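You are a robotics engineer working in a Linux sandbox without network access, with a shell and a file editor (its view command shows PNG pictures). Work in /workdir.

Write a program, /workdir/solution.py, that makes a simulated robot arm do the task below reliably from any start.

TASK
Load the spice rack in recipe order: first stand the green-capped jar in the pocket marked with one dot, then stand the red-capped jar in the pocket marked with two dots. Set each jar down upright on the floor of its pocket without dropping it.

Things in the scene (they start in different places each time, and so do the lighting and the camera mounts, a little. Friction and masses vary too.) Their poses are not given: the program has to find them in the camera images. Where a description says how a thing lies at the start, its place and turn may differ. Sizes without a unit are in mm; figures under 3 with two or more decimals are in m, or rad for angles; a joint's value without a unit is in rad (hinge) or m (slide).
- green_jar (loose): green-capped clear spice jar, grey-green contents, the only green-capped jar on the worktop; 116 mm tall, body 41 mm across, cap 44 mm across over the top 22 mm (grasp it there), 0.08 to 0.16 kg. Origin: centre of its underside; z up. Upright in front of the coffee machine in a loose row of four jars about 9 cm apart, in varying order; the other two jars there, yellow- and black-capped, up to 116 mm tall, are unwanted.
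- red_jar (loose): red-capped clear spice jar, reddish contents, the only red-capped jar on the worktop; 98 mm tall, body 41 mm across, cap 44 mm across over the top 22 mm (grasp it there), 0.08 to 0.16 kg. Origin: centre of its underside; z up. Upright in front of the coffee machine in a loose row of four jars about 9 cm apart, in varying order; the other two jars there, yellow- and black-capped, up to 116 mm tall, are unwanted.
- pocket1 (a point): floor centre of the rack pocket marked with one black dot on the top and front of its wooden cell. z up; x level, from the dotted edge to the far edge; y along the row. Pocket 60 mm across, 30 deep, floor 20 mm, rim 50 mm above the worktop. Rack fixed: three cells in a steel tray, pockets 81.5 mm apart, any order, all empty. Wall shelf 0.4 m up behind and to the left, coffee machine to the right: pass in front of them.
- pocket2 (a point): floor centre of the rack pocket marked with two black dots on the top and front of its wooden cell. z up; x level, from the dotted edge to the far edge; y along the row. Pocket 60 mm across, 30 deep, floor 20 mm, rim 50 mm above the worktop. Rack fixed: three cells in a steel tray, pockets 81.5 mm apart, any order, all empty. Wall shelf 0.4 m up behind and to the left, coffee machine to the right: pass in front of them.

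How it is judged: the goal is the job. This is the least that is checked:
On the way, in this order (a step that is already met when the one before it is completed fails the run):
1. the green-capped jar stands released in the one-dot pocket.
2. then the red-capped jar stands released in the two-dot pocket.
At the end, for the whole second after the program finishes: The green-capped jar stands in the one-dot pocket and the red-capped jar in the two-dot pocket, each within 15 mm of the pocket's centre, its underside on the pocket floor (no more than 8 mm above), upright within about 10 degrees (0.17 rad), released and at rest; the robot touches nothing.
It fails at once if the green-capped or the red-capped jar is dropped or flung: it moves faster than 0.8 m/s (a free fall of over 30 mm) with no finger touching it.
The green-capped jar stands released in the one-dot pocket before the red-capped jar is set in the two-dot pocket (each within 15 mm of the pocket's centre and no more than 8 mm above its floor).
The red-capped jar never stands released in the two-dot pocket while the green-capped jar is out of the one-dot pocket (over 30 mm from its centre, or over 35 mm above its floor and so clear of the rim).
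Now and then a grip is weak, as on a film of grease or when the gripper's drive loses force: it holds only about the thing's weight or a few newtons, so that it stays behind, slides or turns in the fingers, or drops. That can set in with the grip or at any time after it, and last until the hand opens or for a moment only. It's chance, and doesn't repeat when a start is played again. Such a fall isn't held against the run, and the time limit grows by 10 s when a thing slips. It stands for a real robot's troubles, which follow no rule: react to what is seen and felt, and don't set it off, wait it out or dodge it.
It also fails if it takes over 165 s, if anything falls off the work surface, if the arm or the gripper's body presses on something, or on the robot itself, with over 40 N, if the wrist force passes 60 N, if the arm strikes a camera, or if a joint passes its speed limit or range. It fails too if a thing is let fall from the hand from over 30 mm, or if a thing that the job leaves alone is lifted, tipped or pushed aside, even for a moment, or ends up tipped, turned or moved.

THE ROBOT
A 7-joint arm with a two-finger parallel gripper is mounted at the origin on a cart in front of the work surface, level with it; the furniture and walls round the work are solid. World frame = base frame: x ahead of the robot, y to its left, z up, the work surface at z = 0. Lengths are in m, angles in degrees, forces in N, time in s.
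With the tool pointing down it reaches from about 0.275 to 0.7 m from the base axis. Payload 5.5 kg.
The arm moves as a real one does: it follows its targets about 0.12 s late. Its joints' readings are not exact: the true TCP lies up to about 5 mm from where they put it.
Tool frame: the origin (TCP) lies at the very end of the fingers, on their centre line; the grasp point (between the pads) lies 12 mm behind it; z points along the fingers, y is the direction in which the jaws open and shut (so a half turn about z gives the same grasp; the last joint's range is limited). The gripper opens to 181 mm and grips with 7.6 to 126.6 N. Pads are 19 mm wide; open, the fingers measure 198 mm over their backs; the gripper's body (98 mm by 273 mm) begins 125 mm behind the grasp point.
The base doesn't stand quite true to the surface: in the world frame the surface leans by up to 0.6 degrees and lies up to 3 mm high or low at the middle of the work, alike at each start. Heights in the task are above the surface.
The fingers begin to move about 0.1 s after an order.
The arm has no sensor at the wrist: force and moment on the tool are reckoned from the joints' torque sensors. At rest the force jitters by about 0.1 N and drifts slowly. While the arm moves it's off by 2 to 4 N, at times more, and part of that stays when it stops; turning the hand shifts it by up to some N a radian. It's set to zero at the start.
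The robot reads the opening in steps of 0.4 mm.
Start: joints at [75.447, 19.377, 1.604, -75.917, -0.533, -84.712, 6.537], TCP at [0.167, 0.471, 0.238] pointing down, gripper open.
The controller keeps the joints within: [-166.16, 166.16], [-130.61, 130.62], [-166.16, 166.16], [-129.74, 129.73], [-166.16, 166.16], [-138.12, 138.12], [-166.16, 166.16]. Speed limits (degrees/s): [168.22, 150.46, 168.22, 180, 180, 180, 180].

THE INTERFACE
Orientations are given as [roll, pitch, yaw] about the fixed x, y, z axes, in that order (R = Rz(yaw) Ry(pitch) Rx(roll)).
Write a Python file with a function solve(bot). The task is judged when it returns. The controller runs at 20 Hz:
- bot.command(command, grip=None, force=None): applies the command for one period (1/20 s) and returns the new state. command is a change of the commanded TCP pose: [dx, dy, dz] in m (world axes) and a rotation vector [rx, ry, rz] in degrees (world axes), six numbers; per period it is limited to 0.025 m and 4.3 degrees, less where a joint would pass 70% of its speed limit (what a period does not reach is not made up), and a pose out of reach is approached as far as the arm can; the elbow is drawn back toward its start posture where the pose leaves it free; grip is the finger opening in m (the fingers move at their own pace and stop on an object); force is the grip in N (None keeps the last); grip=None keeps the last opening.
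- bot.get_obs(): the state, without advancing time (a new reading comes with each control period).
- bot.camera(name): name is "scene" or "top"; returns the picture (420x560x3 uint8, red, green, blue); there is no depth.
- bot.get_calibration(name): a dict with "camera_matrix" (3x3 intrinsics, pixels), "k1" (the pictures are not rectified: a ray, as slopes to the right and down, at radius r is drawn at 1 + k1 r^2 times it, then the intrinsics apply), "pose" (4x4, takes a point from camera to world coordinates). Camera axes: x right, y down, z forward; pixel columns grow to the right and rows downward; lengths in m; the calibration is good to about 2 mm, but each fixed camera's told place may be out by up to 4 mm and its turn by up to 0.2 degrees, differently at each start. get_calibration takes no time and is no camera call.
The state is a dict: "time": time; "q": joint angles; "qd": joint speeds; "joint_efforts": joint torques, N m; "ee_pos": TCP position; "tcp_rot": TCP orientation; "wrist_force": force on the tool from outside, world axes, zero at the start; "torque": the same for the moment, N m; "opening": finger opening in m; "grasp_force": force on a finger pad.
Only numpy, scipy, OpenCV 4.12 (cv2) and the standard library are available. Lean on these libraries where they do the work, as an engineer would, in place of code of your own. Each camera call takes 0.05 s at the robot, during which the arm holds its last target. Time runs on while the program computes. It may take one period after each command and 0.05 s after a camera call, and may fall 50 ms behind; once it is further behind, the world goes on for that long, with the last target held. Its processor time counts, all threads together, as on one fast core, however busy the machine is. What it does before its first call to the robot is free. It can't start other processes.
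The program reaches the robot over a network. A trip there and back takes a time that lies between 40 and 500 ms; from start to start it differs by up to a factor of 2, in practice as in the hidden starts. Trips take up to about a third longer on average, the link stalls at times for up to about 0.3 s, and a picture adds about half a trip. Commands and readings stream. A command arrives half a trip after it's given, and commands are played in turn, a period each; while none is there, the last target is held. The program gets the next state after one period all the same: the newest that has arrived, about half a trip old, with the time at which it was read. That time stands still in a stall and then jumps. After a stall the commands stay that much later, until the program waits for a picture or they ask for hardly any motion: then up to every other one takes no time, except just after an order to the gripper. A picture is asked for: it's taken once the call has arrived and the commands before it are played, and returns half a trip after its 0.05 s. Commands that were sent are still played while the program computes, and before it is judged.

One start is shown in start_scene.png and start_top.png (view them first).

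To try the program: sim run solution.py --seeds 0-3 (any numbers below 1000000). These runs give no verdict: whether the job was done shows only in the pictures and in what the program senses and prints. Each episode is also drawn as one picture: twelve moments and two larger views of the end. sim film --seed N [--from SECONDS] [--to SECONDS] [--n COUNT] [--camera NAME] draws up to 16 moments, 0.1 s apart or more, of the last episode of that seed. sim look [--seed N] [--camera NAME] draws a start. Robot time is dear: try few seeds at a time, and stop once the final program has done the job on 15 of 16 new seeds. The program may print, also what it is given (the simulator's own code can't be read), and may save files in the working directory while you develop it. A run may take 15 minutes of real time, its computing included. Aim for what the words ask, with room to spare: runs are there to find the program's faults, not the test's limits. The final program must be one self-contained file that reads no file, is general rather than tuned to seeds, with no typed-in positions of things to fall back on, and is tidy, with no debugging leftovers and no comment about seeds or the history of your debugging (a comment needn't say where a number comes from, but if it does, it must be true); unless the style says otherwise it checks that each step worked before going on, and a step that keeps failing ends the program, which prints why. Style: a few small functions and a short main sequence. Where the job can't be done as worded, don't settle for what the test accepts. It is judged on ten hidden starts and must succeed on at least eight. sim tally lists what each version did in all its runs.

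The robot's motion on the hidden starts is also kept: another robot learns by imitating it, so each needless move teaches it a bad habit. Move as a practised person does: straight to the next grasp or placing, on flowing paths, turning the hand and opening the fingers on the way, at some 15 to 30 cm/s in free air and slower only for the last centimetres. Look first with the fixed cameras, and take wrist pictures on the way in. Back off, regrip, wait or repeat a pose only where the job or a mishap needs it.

View /workdir/start_scene.png

View /workdir/start_top.png

```bash
cd /workdir; ls -la; sim --help; nproc; python3 -c "import scipy,cv2,numpy;print(scipy.__version__,cv2.__version__,numpy.__version__)"
```

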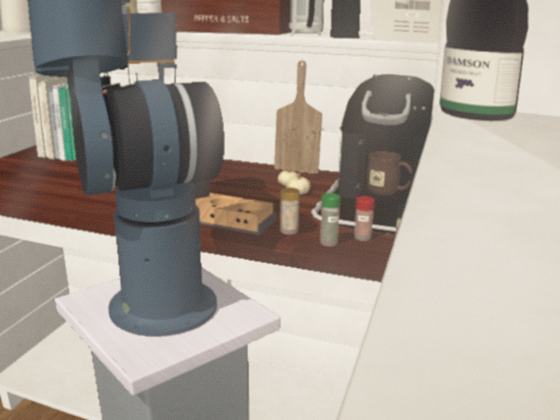

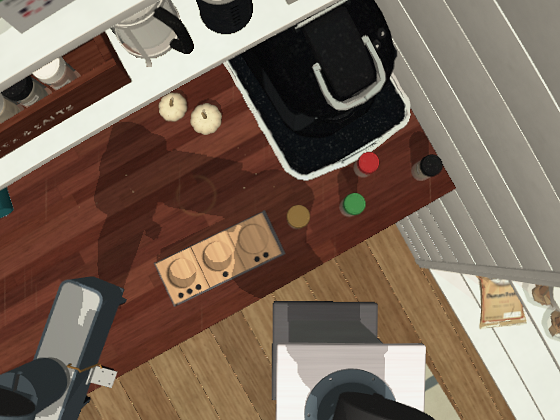

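```text
total 704
drwxr-xr-x  3 agent agent   4096 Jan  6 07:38 .
drwxr-xr-x 23 root  root    4096 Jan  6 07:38 ..
drwxr-xr-x  2 agent agent   4096 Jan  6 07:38 pics
-rw-r--r--  1 agent agent 357026 Jan  1  1970 start_scene.png
-rw-r--r--  1 agent agent 347127 Jan  1  1970 start_top.png
usage: sim [-h] {run,look,film,tally} ...

positional arguments:
  {run,look,film,tally}

options:
  -h, --help            show this help message and exit
4
1.16.1 4.12.0 2.3.5
```

```bash
cd /workdir; sim run --help; sim look --help; sim film --help; mkdir -p data; cat > grab.py <<'E'
import numpy as np, pickle, time, os
def solve(bot):
    d={n:(bot.camera(n),bot.get_calibration(n)) for n in("top","scene")}
    d['obs']=bot.get_obs()
    d['top2']=bot.camera('top')
    k=time.time_ns()
    pickle.dump(d,open(f'/workdir/data/{k}.pkl','wb'))
    print(k,d['obs'],d['top'][1],d['scene'][1])
E
sim run grab.py --seeds 0-1; ls data pics
```

```text
usage: sim run [-h] [--seeds SEEDS] [--film] program

positional arguments:
  program

options:
  -h, --help     show this help message and exit
  --seeds SEEDS
  --film
usage: sim look [-h] [--seed SEED] [--camera CAMERA]

options:
  -h, --help       show this help message and exit
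  --seed SEED
  --camera CAMERA
usage: sim film [-h] [--seed SEED] [--from START] [--to STOP] [--n N]
                [--camera CAMERA]

options:
  -h, --help       show this help message and exit
  --seed SEED
  --from START
  --to STOP
  --n N
  --camera CAMERA
seed 0: ran (3.72 s)
  peaks (forces smoothed over 0.04 s; joint_speed as a share of its limit): {'wrist_N': 0.04, 'joint_speed': 0.0}
  printed:
    1799221118835649338 {'time': 1.3583, 'q': array([ 75.44675346,  19.40538431,   1.60781111, -75.94836287,
            -0.52858213, -84.7126639 ,   6.53757486]), 'qd': array([ 0.07629104,  0.00324128,  0.00019975,  0.01011507, -0.02128224,
            0.0910253 , -0.01306894]), 'joint_efforts': array([ 1.68911020e-01, -8.00541736e+01, -3.33958407e+00,  3.89836945e+01,
           -1.72108320e+00,  6.56774410e-03,  8.13965176e-03]), 'ee_pos': array([0.16699429, 0.47097307, 0.23804367]), 'tcp_rot': array([-1.79998931e+02,  5.96182968e-02,  7.04749543e+01]), 'wrist_force': array([ 0.02643727, -0.1023816 , -0.02645125]), 'torque': array([-0.01342533,  0.00178247,  0.00133009]), 'grasp_force': 0.0, 'opening': 0.180695} {'camera_matrix': array([[641.91013374,   0.        , 284.01975997],
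           [  0.        , 641.91013374, 214.77235763],
           [  0.        ,   0.        ,   1.        ]]), 'k1': -0.1896566066515824, 'pose': array([[ 0.00410949, -0.99799772,  0.06311621,  0.36414817],
           [-0.99999003, -0.00399086,  0.00200548,  0.1765909 ],
           [-0.00174958, -0.06312383, -0.99800417,  1.35700087],
           [ 0.        ,  0.        ,  0.        ,  1.        ]])} {'camera_matrix': array([[570.3946118 ,   0.        , 282.09552079],
           [  0.        , 570.3946118 , 206.58515517],
           [  0.        ,   0.        ,   1.        ]]), 'k1': -0.14633397948171747, 'pose': array([[ 0.74312251, -0.25212852,  0.6198388 , -0.43316475],
           [-0.66849876, -0.23869793,  0.70436688, -0.82482215],
           [-0.02963674, -0.93779236, -0.34592941,  0.52252945],
           [ 0.        ,  0.        ,  0.        ,  1.        ]])}
seed 1: ran (3.03 s)
  peaks (forces smoothed over 0.04 s; joint_speed as a share of its limit): {'wrist_N': 0.04, 'joint_speed': 0.0}
  printed:
    1799221118604635273 {'time': 0.975, 'q': array([ 75.44791037,  19.40455256,   1.609534  , -75.94690842,
            -0.52775023, -84.71339426,   6.53763344]), 'qd': array([-0.02187141, -0.0711333 ,  0.03357807,  0.01017921,  0.06411924,
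           -0.00666643,  0.02553882]), 'joint_efforts': array([ 1.02652796e-01, -8.00252097e+01, -3.42732035e+00,  3.89500901e+01,
           -1.74222699e+00, -6.75938405e-02,  4.53163632e-03]), 'ee_pos': array([0.16696675, 0.47099309, 0.23805746]), 'tcp_rot': array([-1.79997384e+02,  5.82141288e-02,  7.04775883e+01]), 'wrist_force': array([-0.04687063,  0.04884717, -0.03202745]), 'torque': array([0.00798441, 0.00562921, 0.00915964]), 'grasp_force': 0.0, 'opening': 0.180695} {'camera_matrix': array([[641.91013374,   0.        , 284.01975997],
           [  0.        , 641.91013374, 214.77235763],
           [  0.        ,   0.        ,   1.        ]]), 'k1': -0.1896566066515824, 'pose': array([[-0.0193963 , -0.9990755 ,  0.03836571,  0.36640487],
           [-0.9998051 ,  0.01924066, -0.0044218 ,  0.16515531],
           [ 0.00367954, -0.038444  , -0.99925398,  1.35407126],
           [ 0.        ,  0.        ,  0.        ,  1.        ]])} {'camera_matrix': array([[570.3946118 ,   0.        , 282.09552079],
           [  0.        , 570.3946118 , 206.58515517],
           [  0.        ,   0.        ,   1.        ]]), 'k1': -0.14633397948171747, 'pose': array([[ 0.74547543, -0.2336983 ,  0.6242207 , -0.41786988],
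           [-0.66652437, -0.25657767,  0.69993797, -0.80703738],
           [-0.00341322, -0.93784487, -0.34703796,  0.52721133],
           [ 0.        ,  0.        ,  0.        ,  1.        ]])}
2 run
data:
1799221118604635273.pkl
1799221118835649338.pkl

pics:
```

```bash
cd /workdir; sim look --seed 2; sim look --seed 3 --camera top; sim run grab.py --seeds 2-13 | grep -E "^seed"; ls pics; cat > m.py <<'E'
import pickle,glob,cv2,numpy as np
fs=sorted(glob.glob('data/*.pkl'))
D=[pickle.load(open(f,'rb')) for f in fs]
for n in('top','scene'):
    ims=[d[n][0][...,::-1] for d in D][:12]
    cv2.imwrite(f'pics/all_{n}.png',np.vstack([np.hstack(ims[i:i+3]) for i in range(0,12,3)]))
E
python3 m.py
```

View /workdir/pics/all_top.png

View /workdir/pics/all_scene.png

```text
picture: /workdir/pics/look_1.png
picture: /workdir/pics/look_2.png
seed 2: ran (3.33 s)
seed 3: ran (3.71 s)
seed 4: ran (3.73 s)
seed 5: ran (3.21 s)
seed 6: ran (3.58 s)
seed 7: ran (3.14 s)
seed 8: ran (3.53 s)
seed 9: ran (3.73 s)
seed 10: ran (3.34 s)
seed 11: ran (3.14 s)
seed 12: ran (3.22 s)
seed 13: ran (3.42 s)
look_1.png
look_2.png
```

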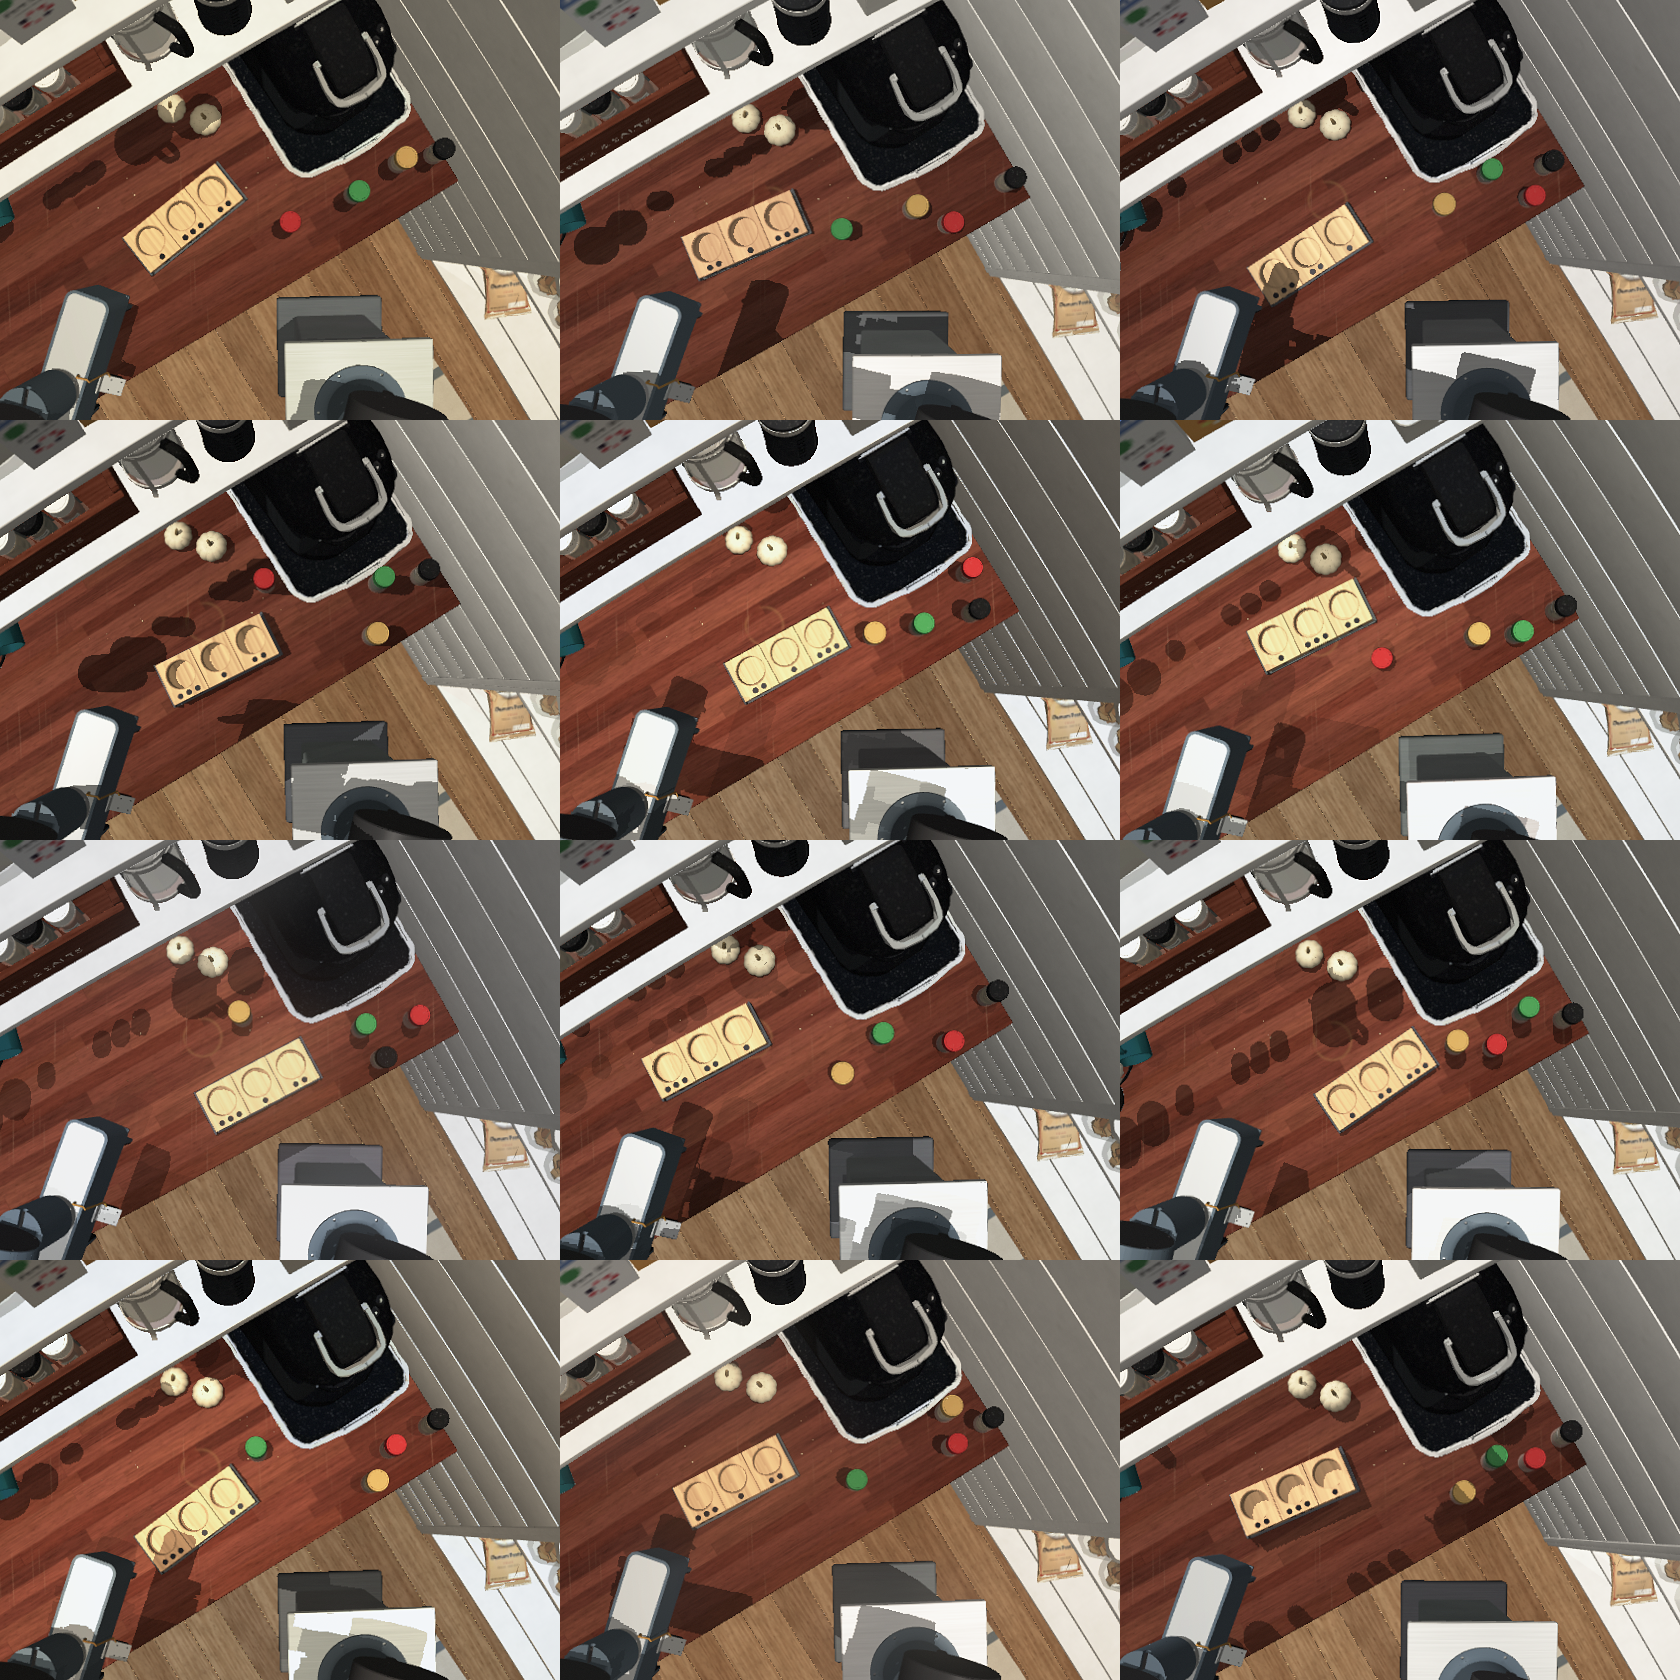

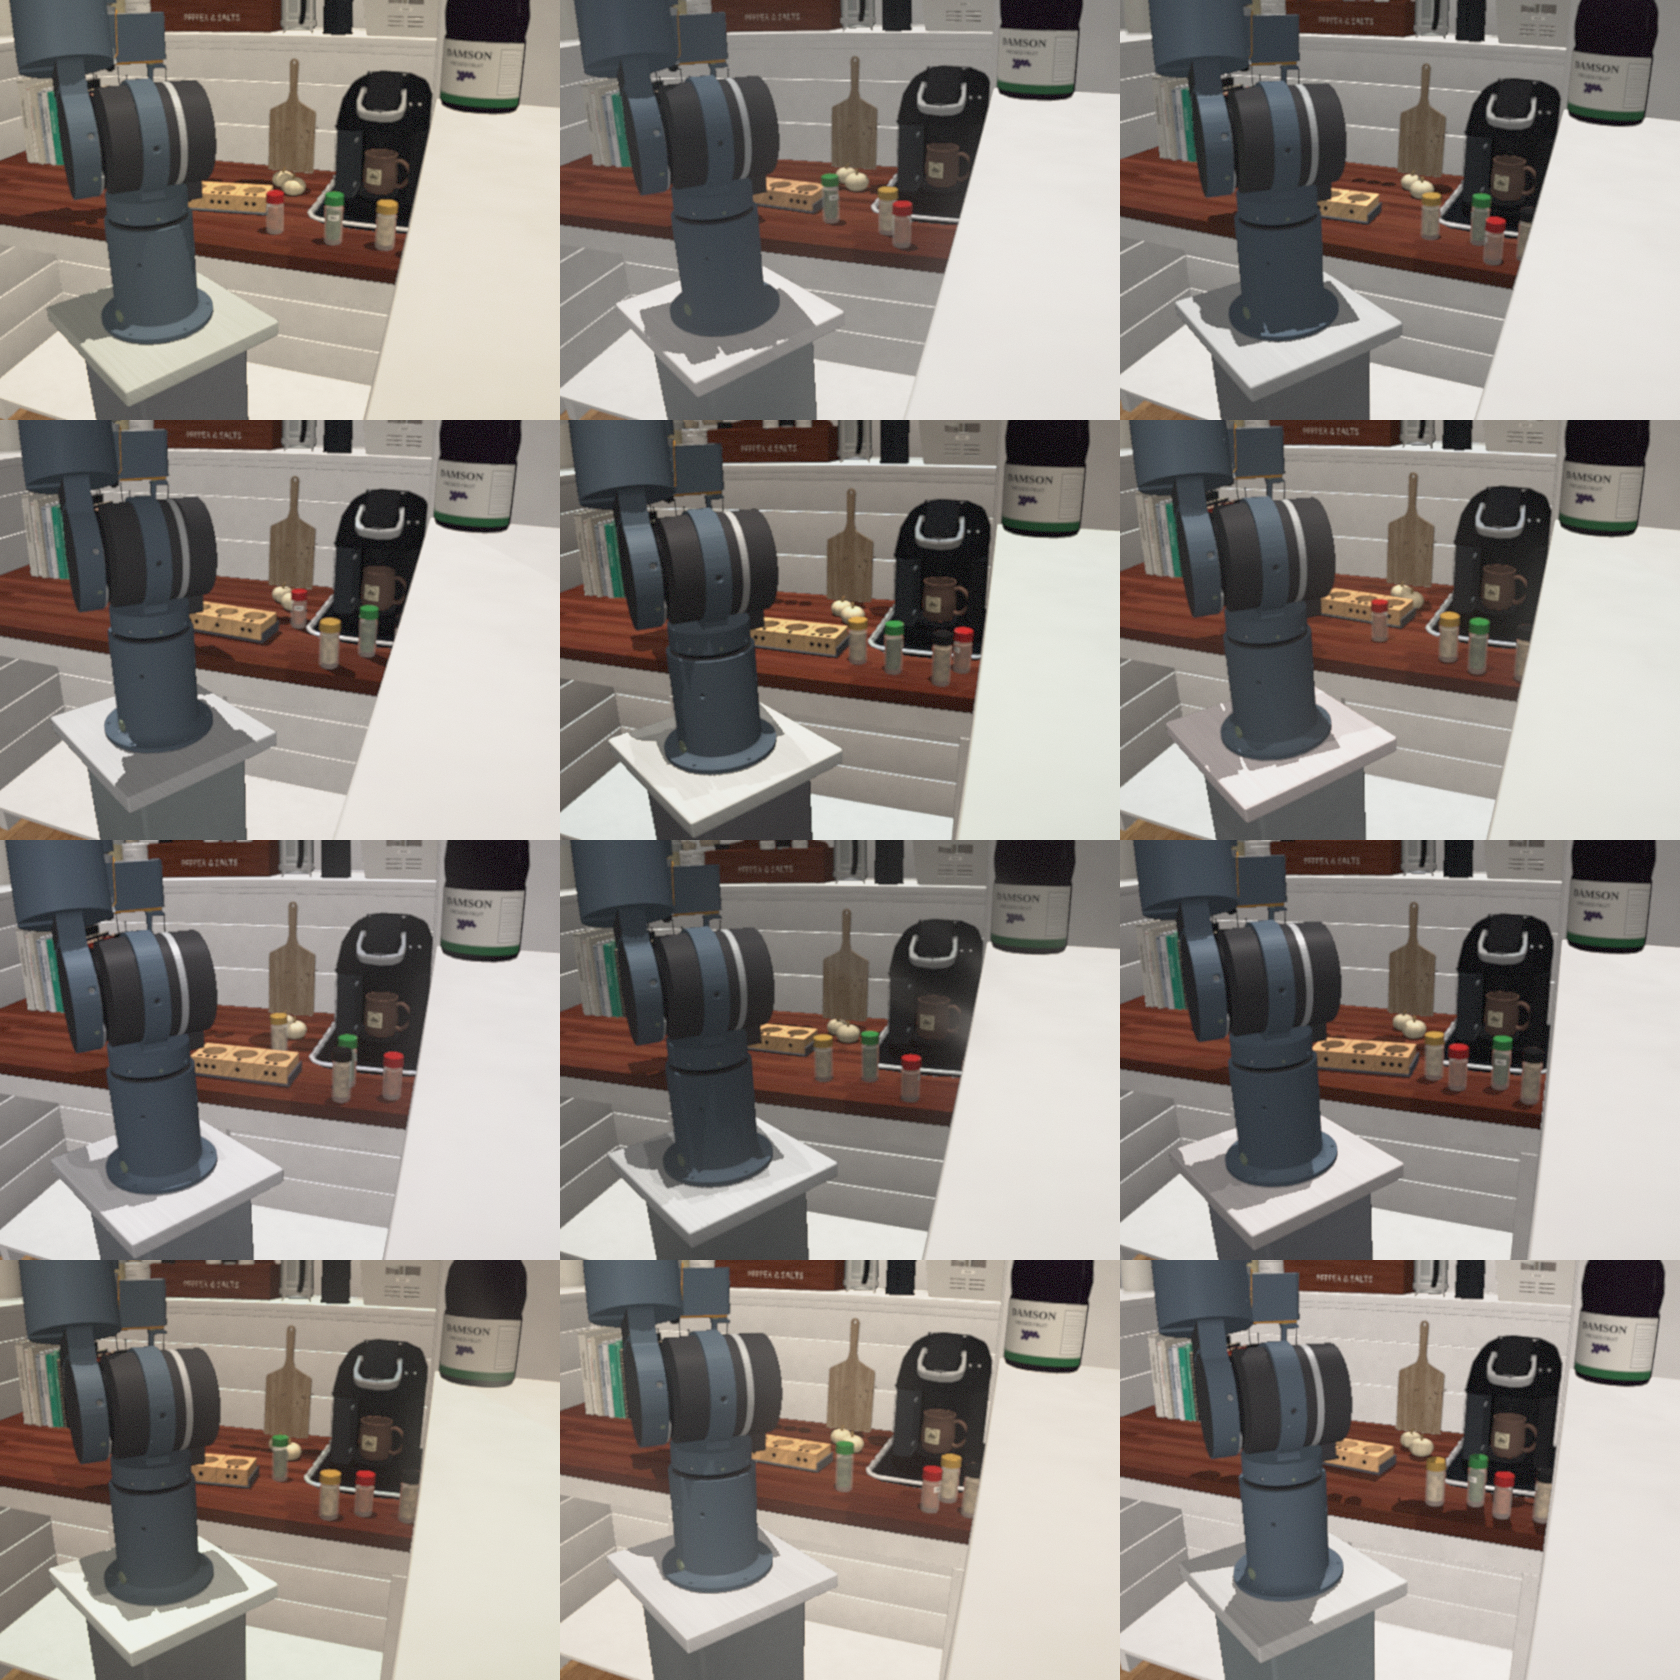

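```bash
cd /workdir; cat > u.py <<'E'
import pickle,glob,cv2,numpy as np
fs=sorted(glob.glob('data/*.pkl'))
D=[pickle.load(open(f,'rb')) for f in fs]
def proj(c,P):
    P=np.asarray(P,float);T=c['pose'];p=(P-T[:3,3])@T[:3,:3];s=p[...,:2]/p[...,2:]
    s=s*(1+c['k1']*(s**2).sum(-1,keepdims=True));K=c['camera_matrix']
    return s*[K[0,0],K[1,1]]+K[:2,2]
def ray(c,uv):
    s=cv2.undistortPointsIter(np.array(uv,float).reshape(-1,1,2),c['camera_matrix'],np.array([c['k1'],0,0,0]),None,None,(3,50,1e-9)).reshape(-1,2)
    return np.c_[s,np.ones(len(s))]@c['pose'][:3,:3].T
def back(c,uv,z):
    r=ray(c,uv);o=c['pose'][:3,3];return o+r*((z-o[2])/r[:,2:])
def tri(c1,u1,c2,u2):
    a,b=ray(c1,u1)[0],ray(c2,u2)[0];o1,o2=c1['pose'][:3,3],c2['pose'][:3,3]
    t=np.linalg.lstsq(np.c_[a,-b],o2-o1,rcond=None)[0];p,q=o1+t[0]*a,o2+t[1]*b
    return (p+q)/2,np.linalg.norm(p-q)
E
python3 - <<'E'
from u import *
d=D[4]
cv2.imwrite('pics/a.png',cv2.resize(d['top'][0][...,::-1],None,fx=3,fy=3,interpolation=cv2.INTER_CUBIC))
g=(255*(d['scene'][0]/255.)**.6).astype('uint8')
cv2.imwrite('pics/b.png',cv2.resize(g[...,::-1],None,fx=3,fy=3,interpolation=cv2.INTER_CUBIC))
g=(255*(d['top'][0]/255.)**.45).astype('uint8')
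cv2.imwrite('pics/c.png',cv2.resize(g[:260,200:500,::-1],None,fx=5,fy=5,interpolation=cv2.INTER_CUBIC))
for d in D: print(d['top'][1]['pose'][:3,3].round(3),d['scene'][1]['pose'][:3,3].round(3),d['obs']['time'])
E
```

View /workdir/pics/a.png

View /workdir/pics/b.png

View /workdir/pics/c.png

View /workdir/pics/look_1.png

```text
[0.366 0.165 1.354] [-0.418 -0.807  0.527] 0.975
[0.364 0.177 1.357] [-0.433 -0.825  0.523] 1.3583
[0.366 0.158 1.376] [-0.428 -0.816  0.537] 1.3583
[0.351 0.158 1.381] [-0.437 -0.827  0.533] 1.1417
[0.342 0.164 1.381] [-0.427 -0.798  0.525] 1.0833
[0.368 0.164 1.352] [-0.422 -0.804  0.547] 1.3667
[0.351 0.145 1.38 ] [-0.416 -0.799  0.548] 1.2917
[0.368 0.175 1.35 ] [-0.447 -0.82   0.521] 1.05
[0.338 0.158 1.377] [-0.435 -0.794  0.524] 1.3667
[0.341 0.172 1.371] [-0.449 -0.807  0.544] 1.25
[0.354 0.162 1.384] [-0.446 -0.805  0.522] 1.15
[0.344 0.163 1.351] [-0.446 -0.802  0.545] 1.0333
[0.348 0.156 1.383] [-0.417 -0.811  0.54 ] 1.0917
[0.366 0.149 1.359] [-0.428 -0.808  0.526] 1.2
```

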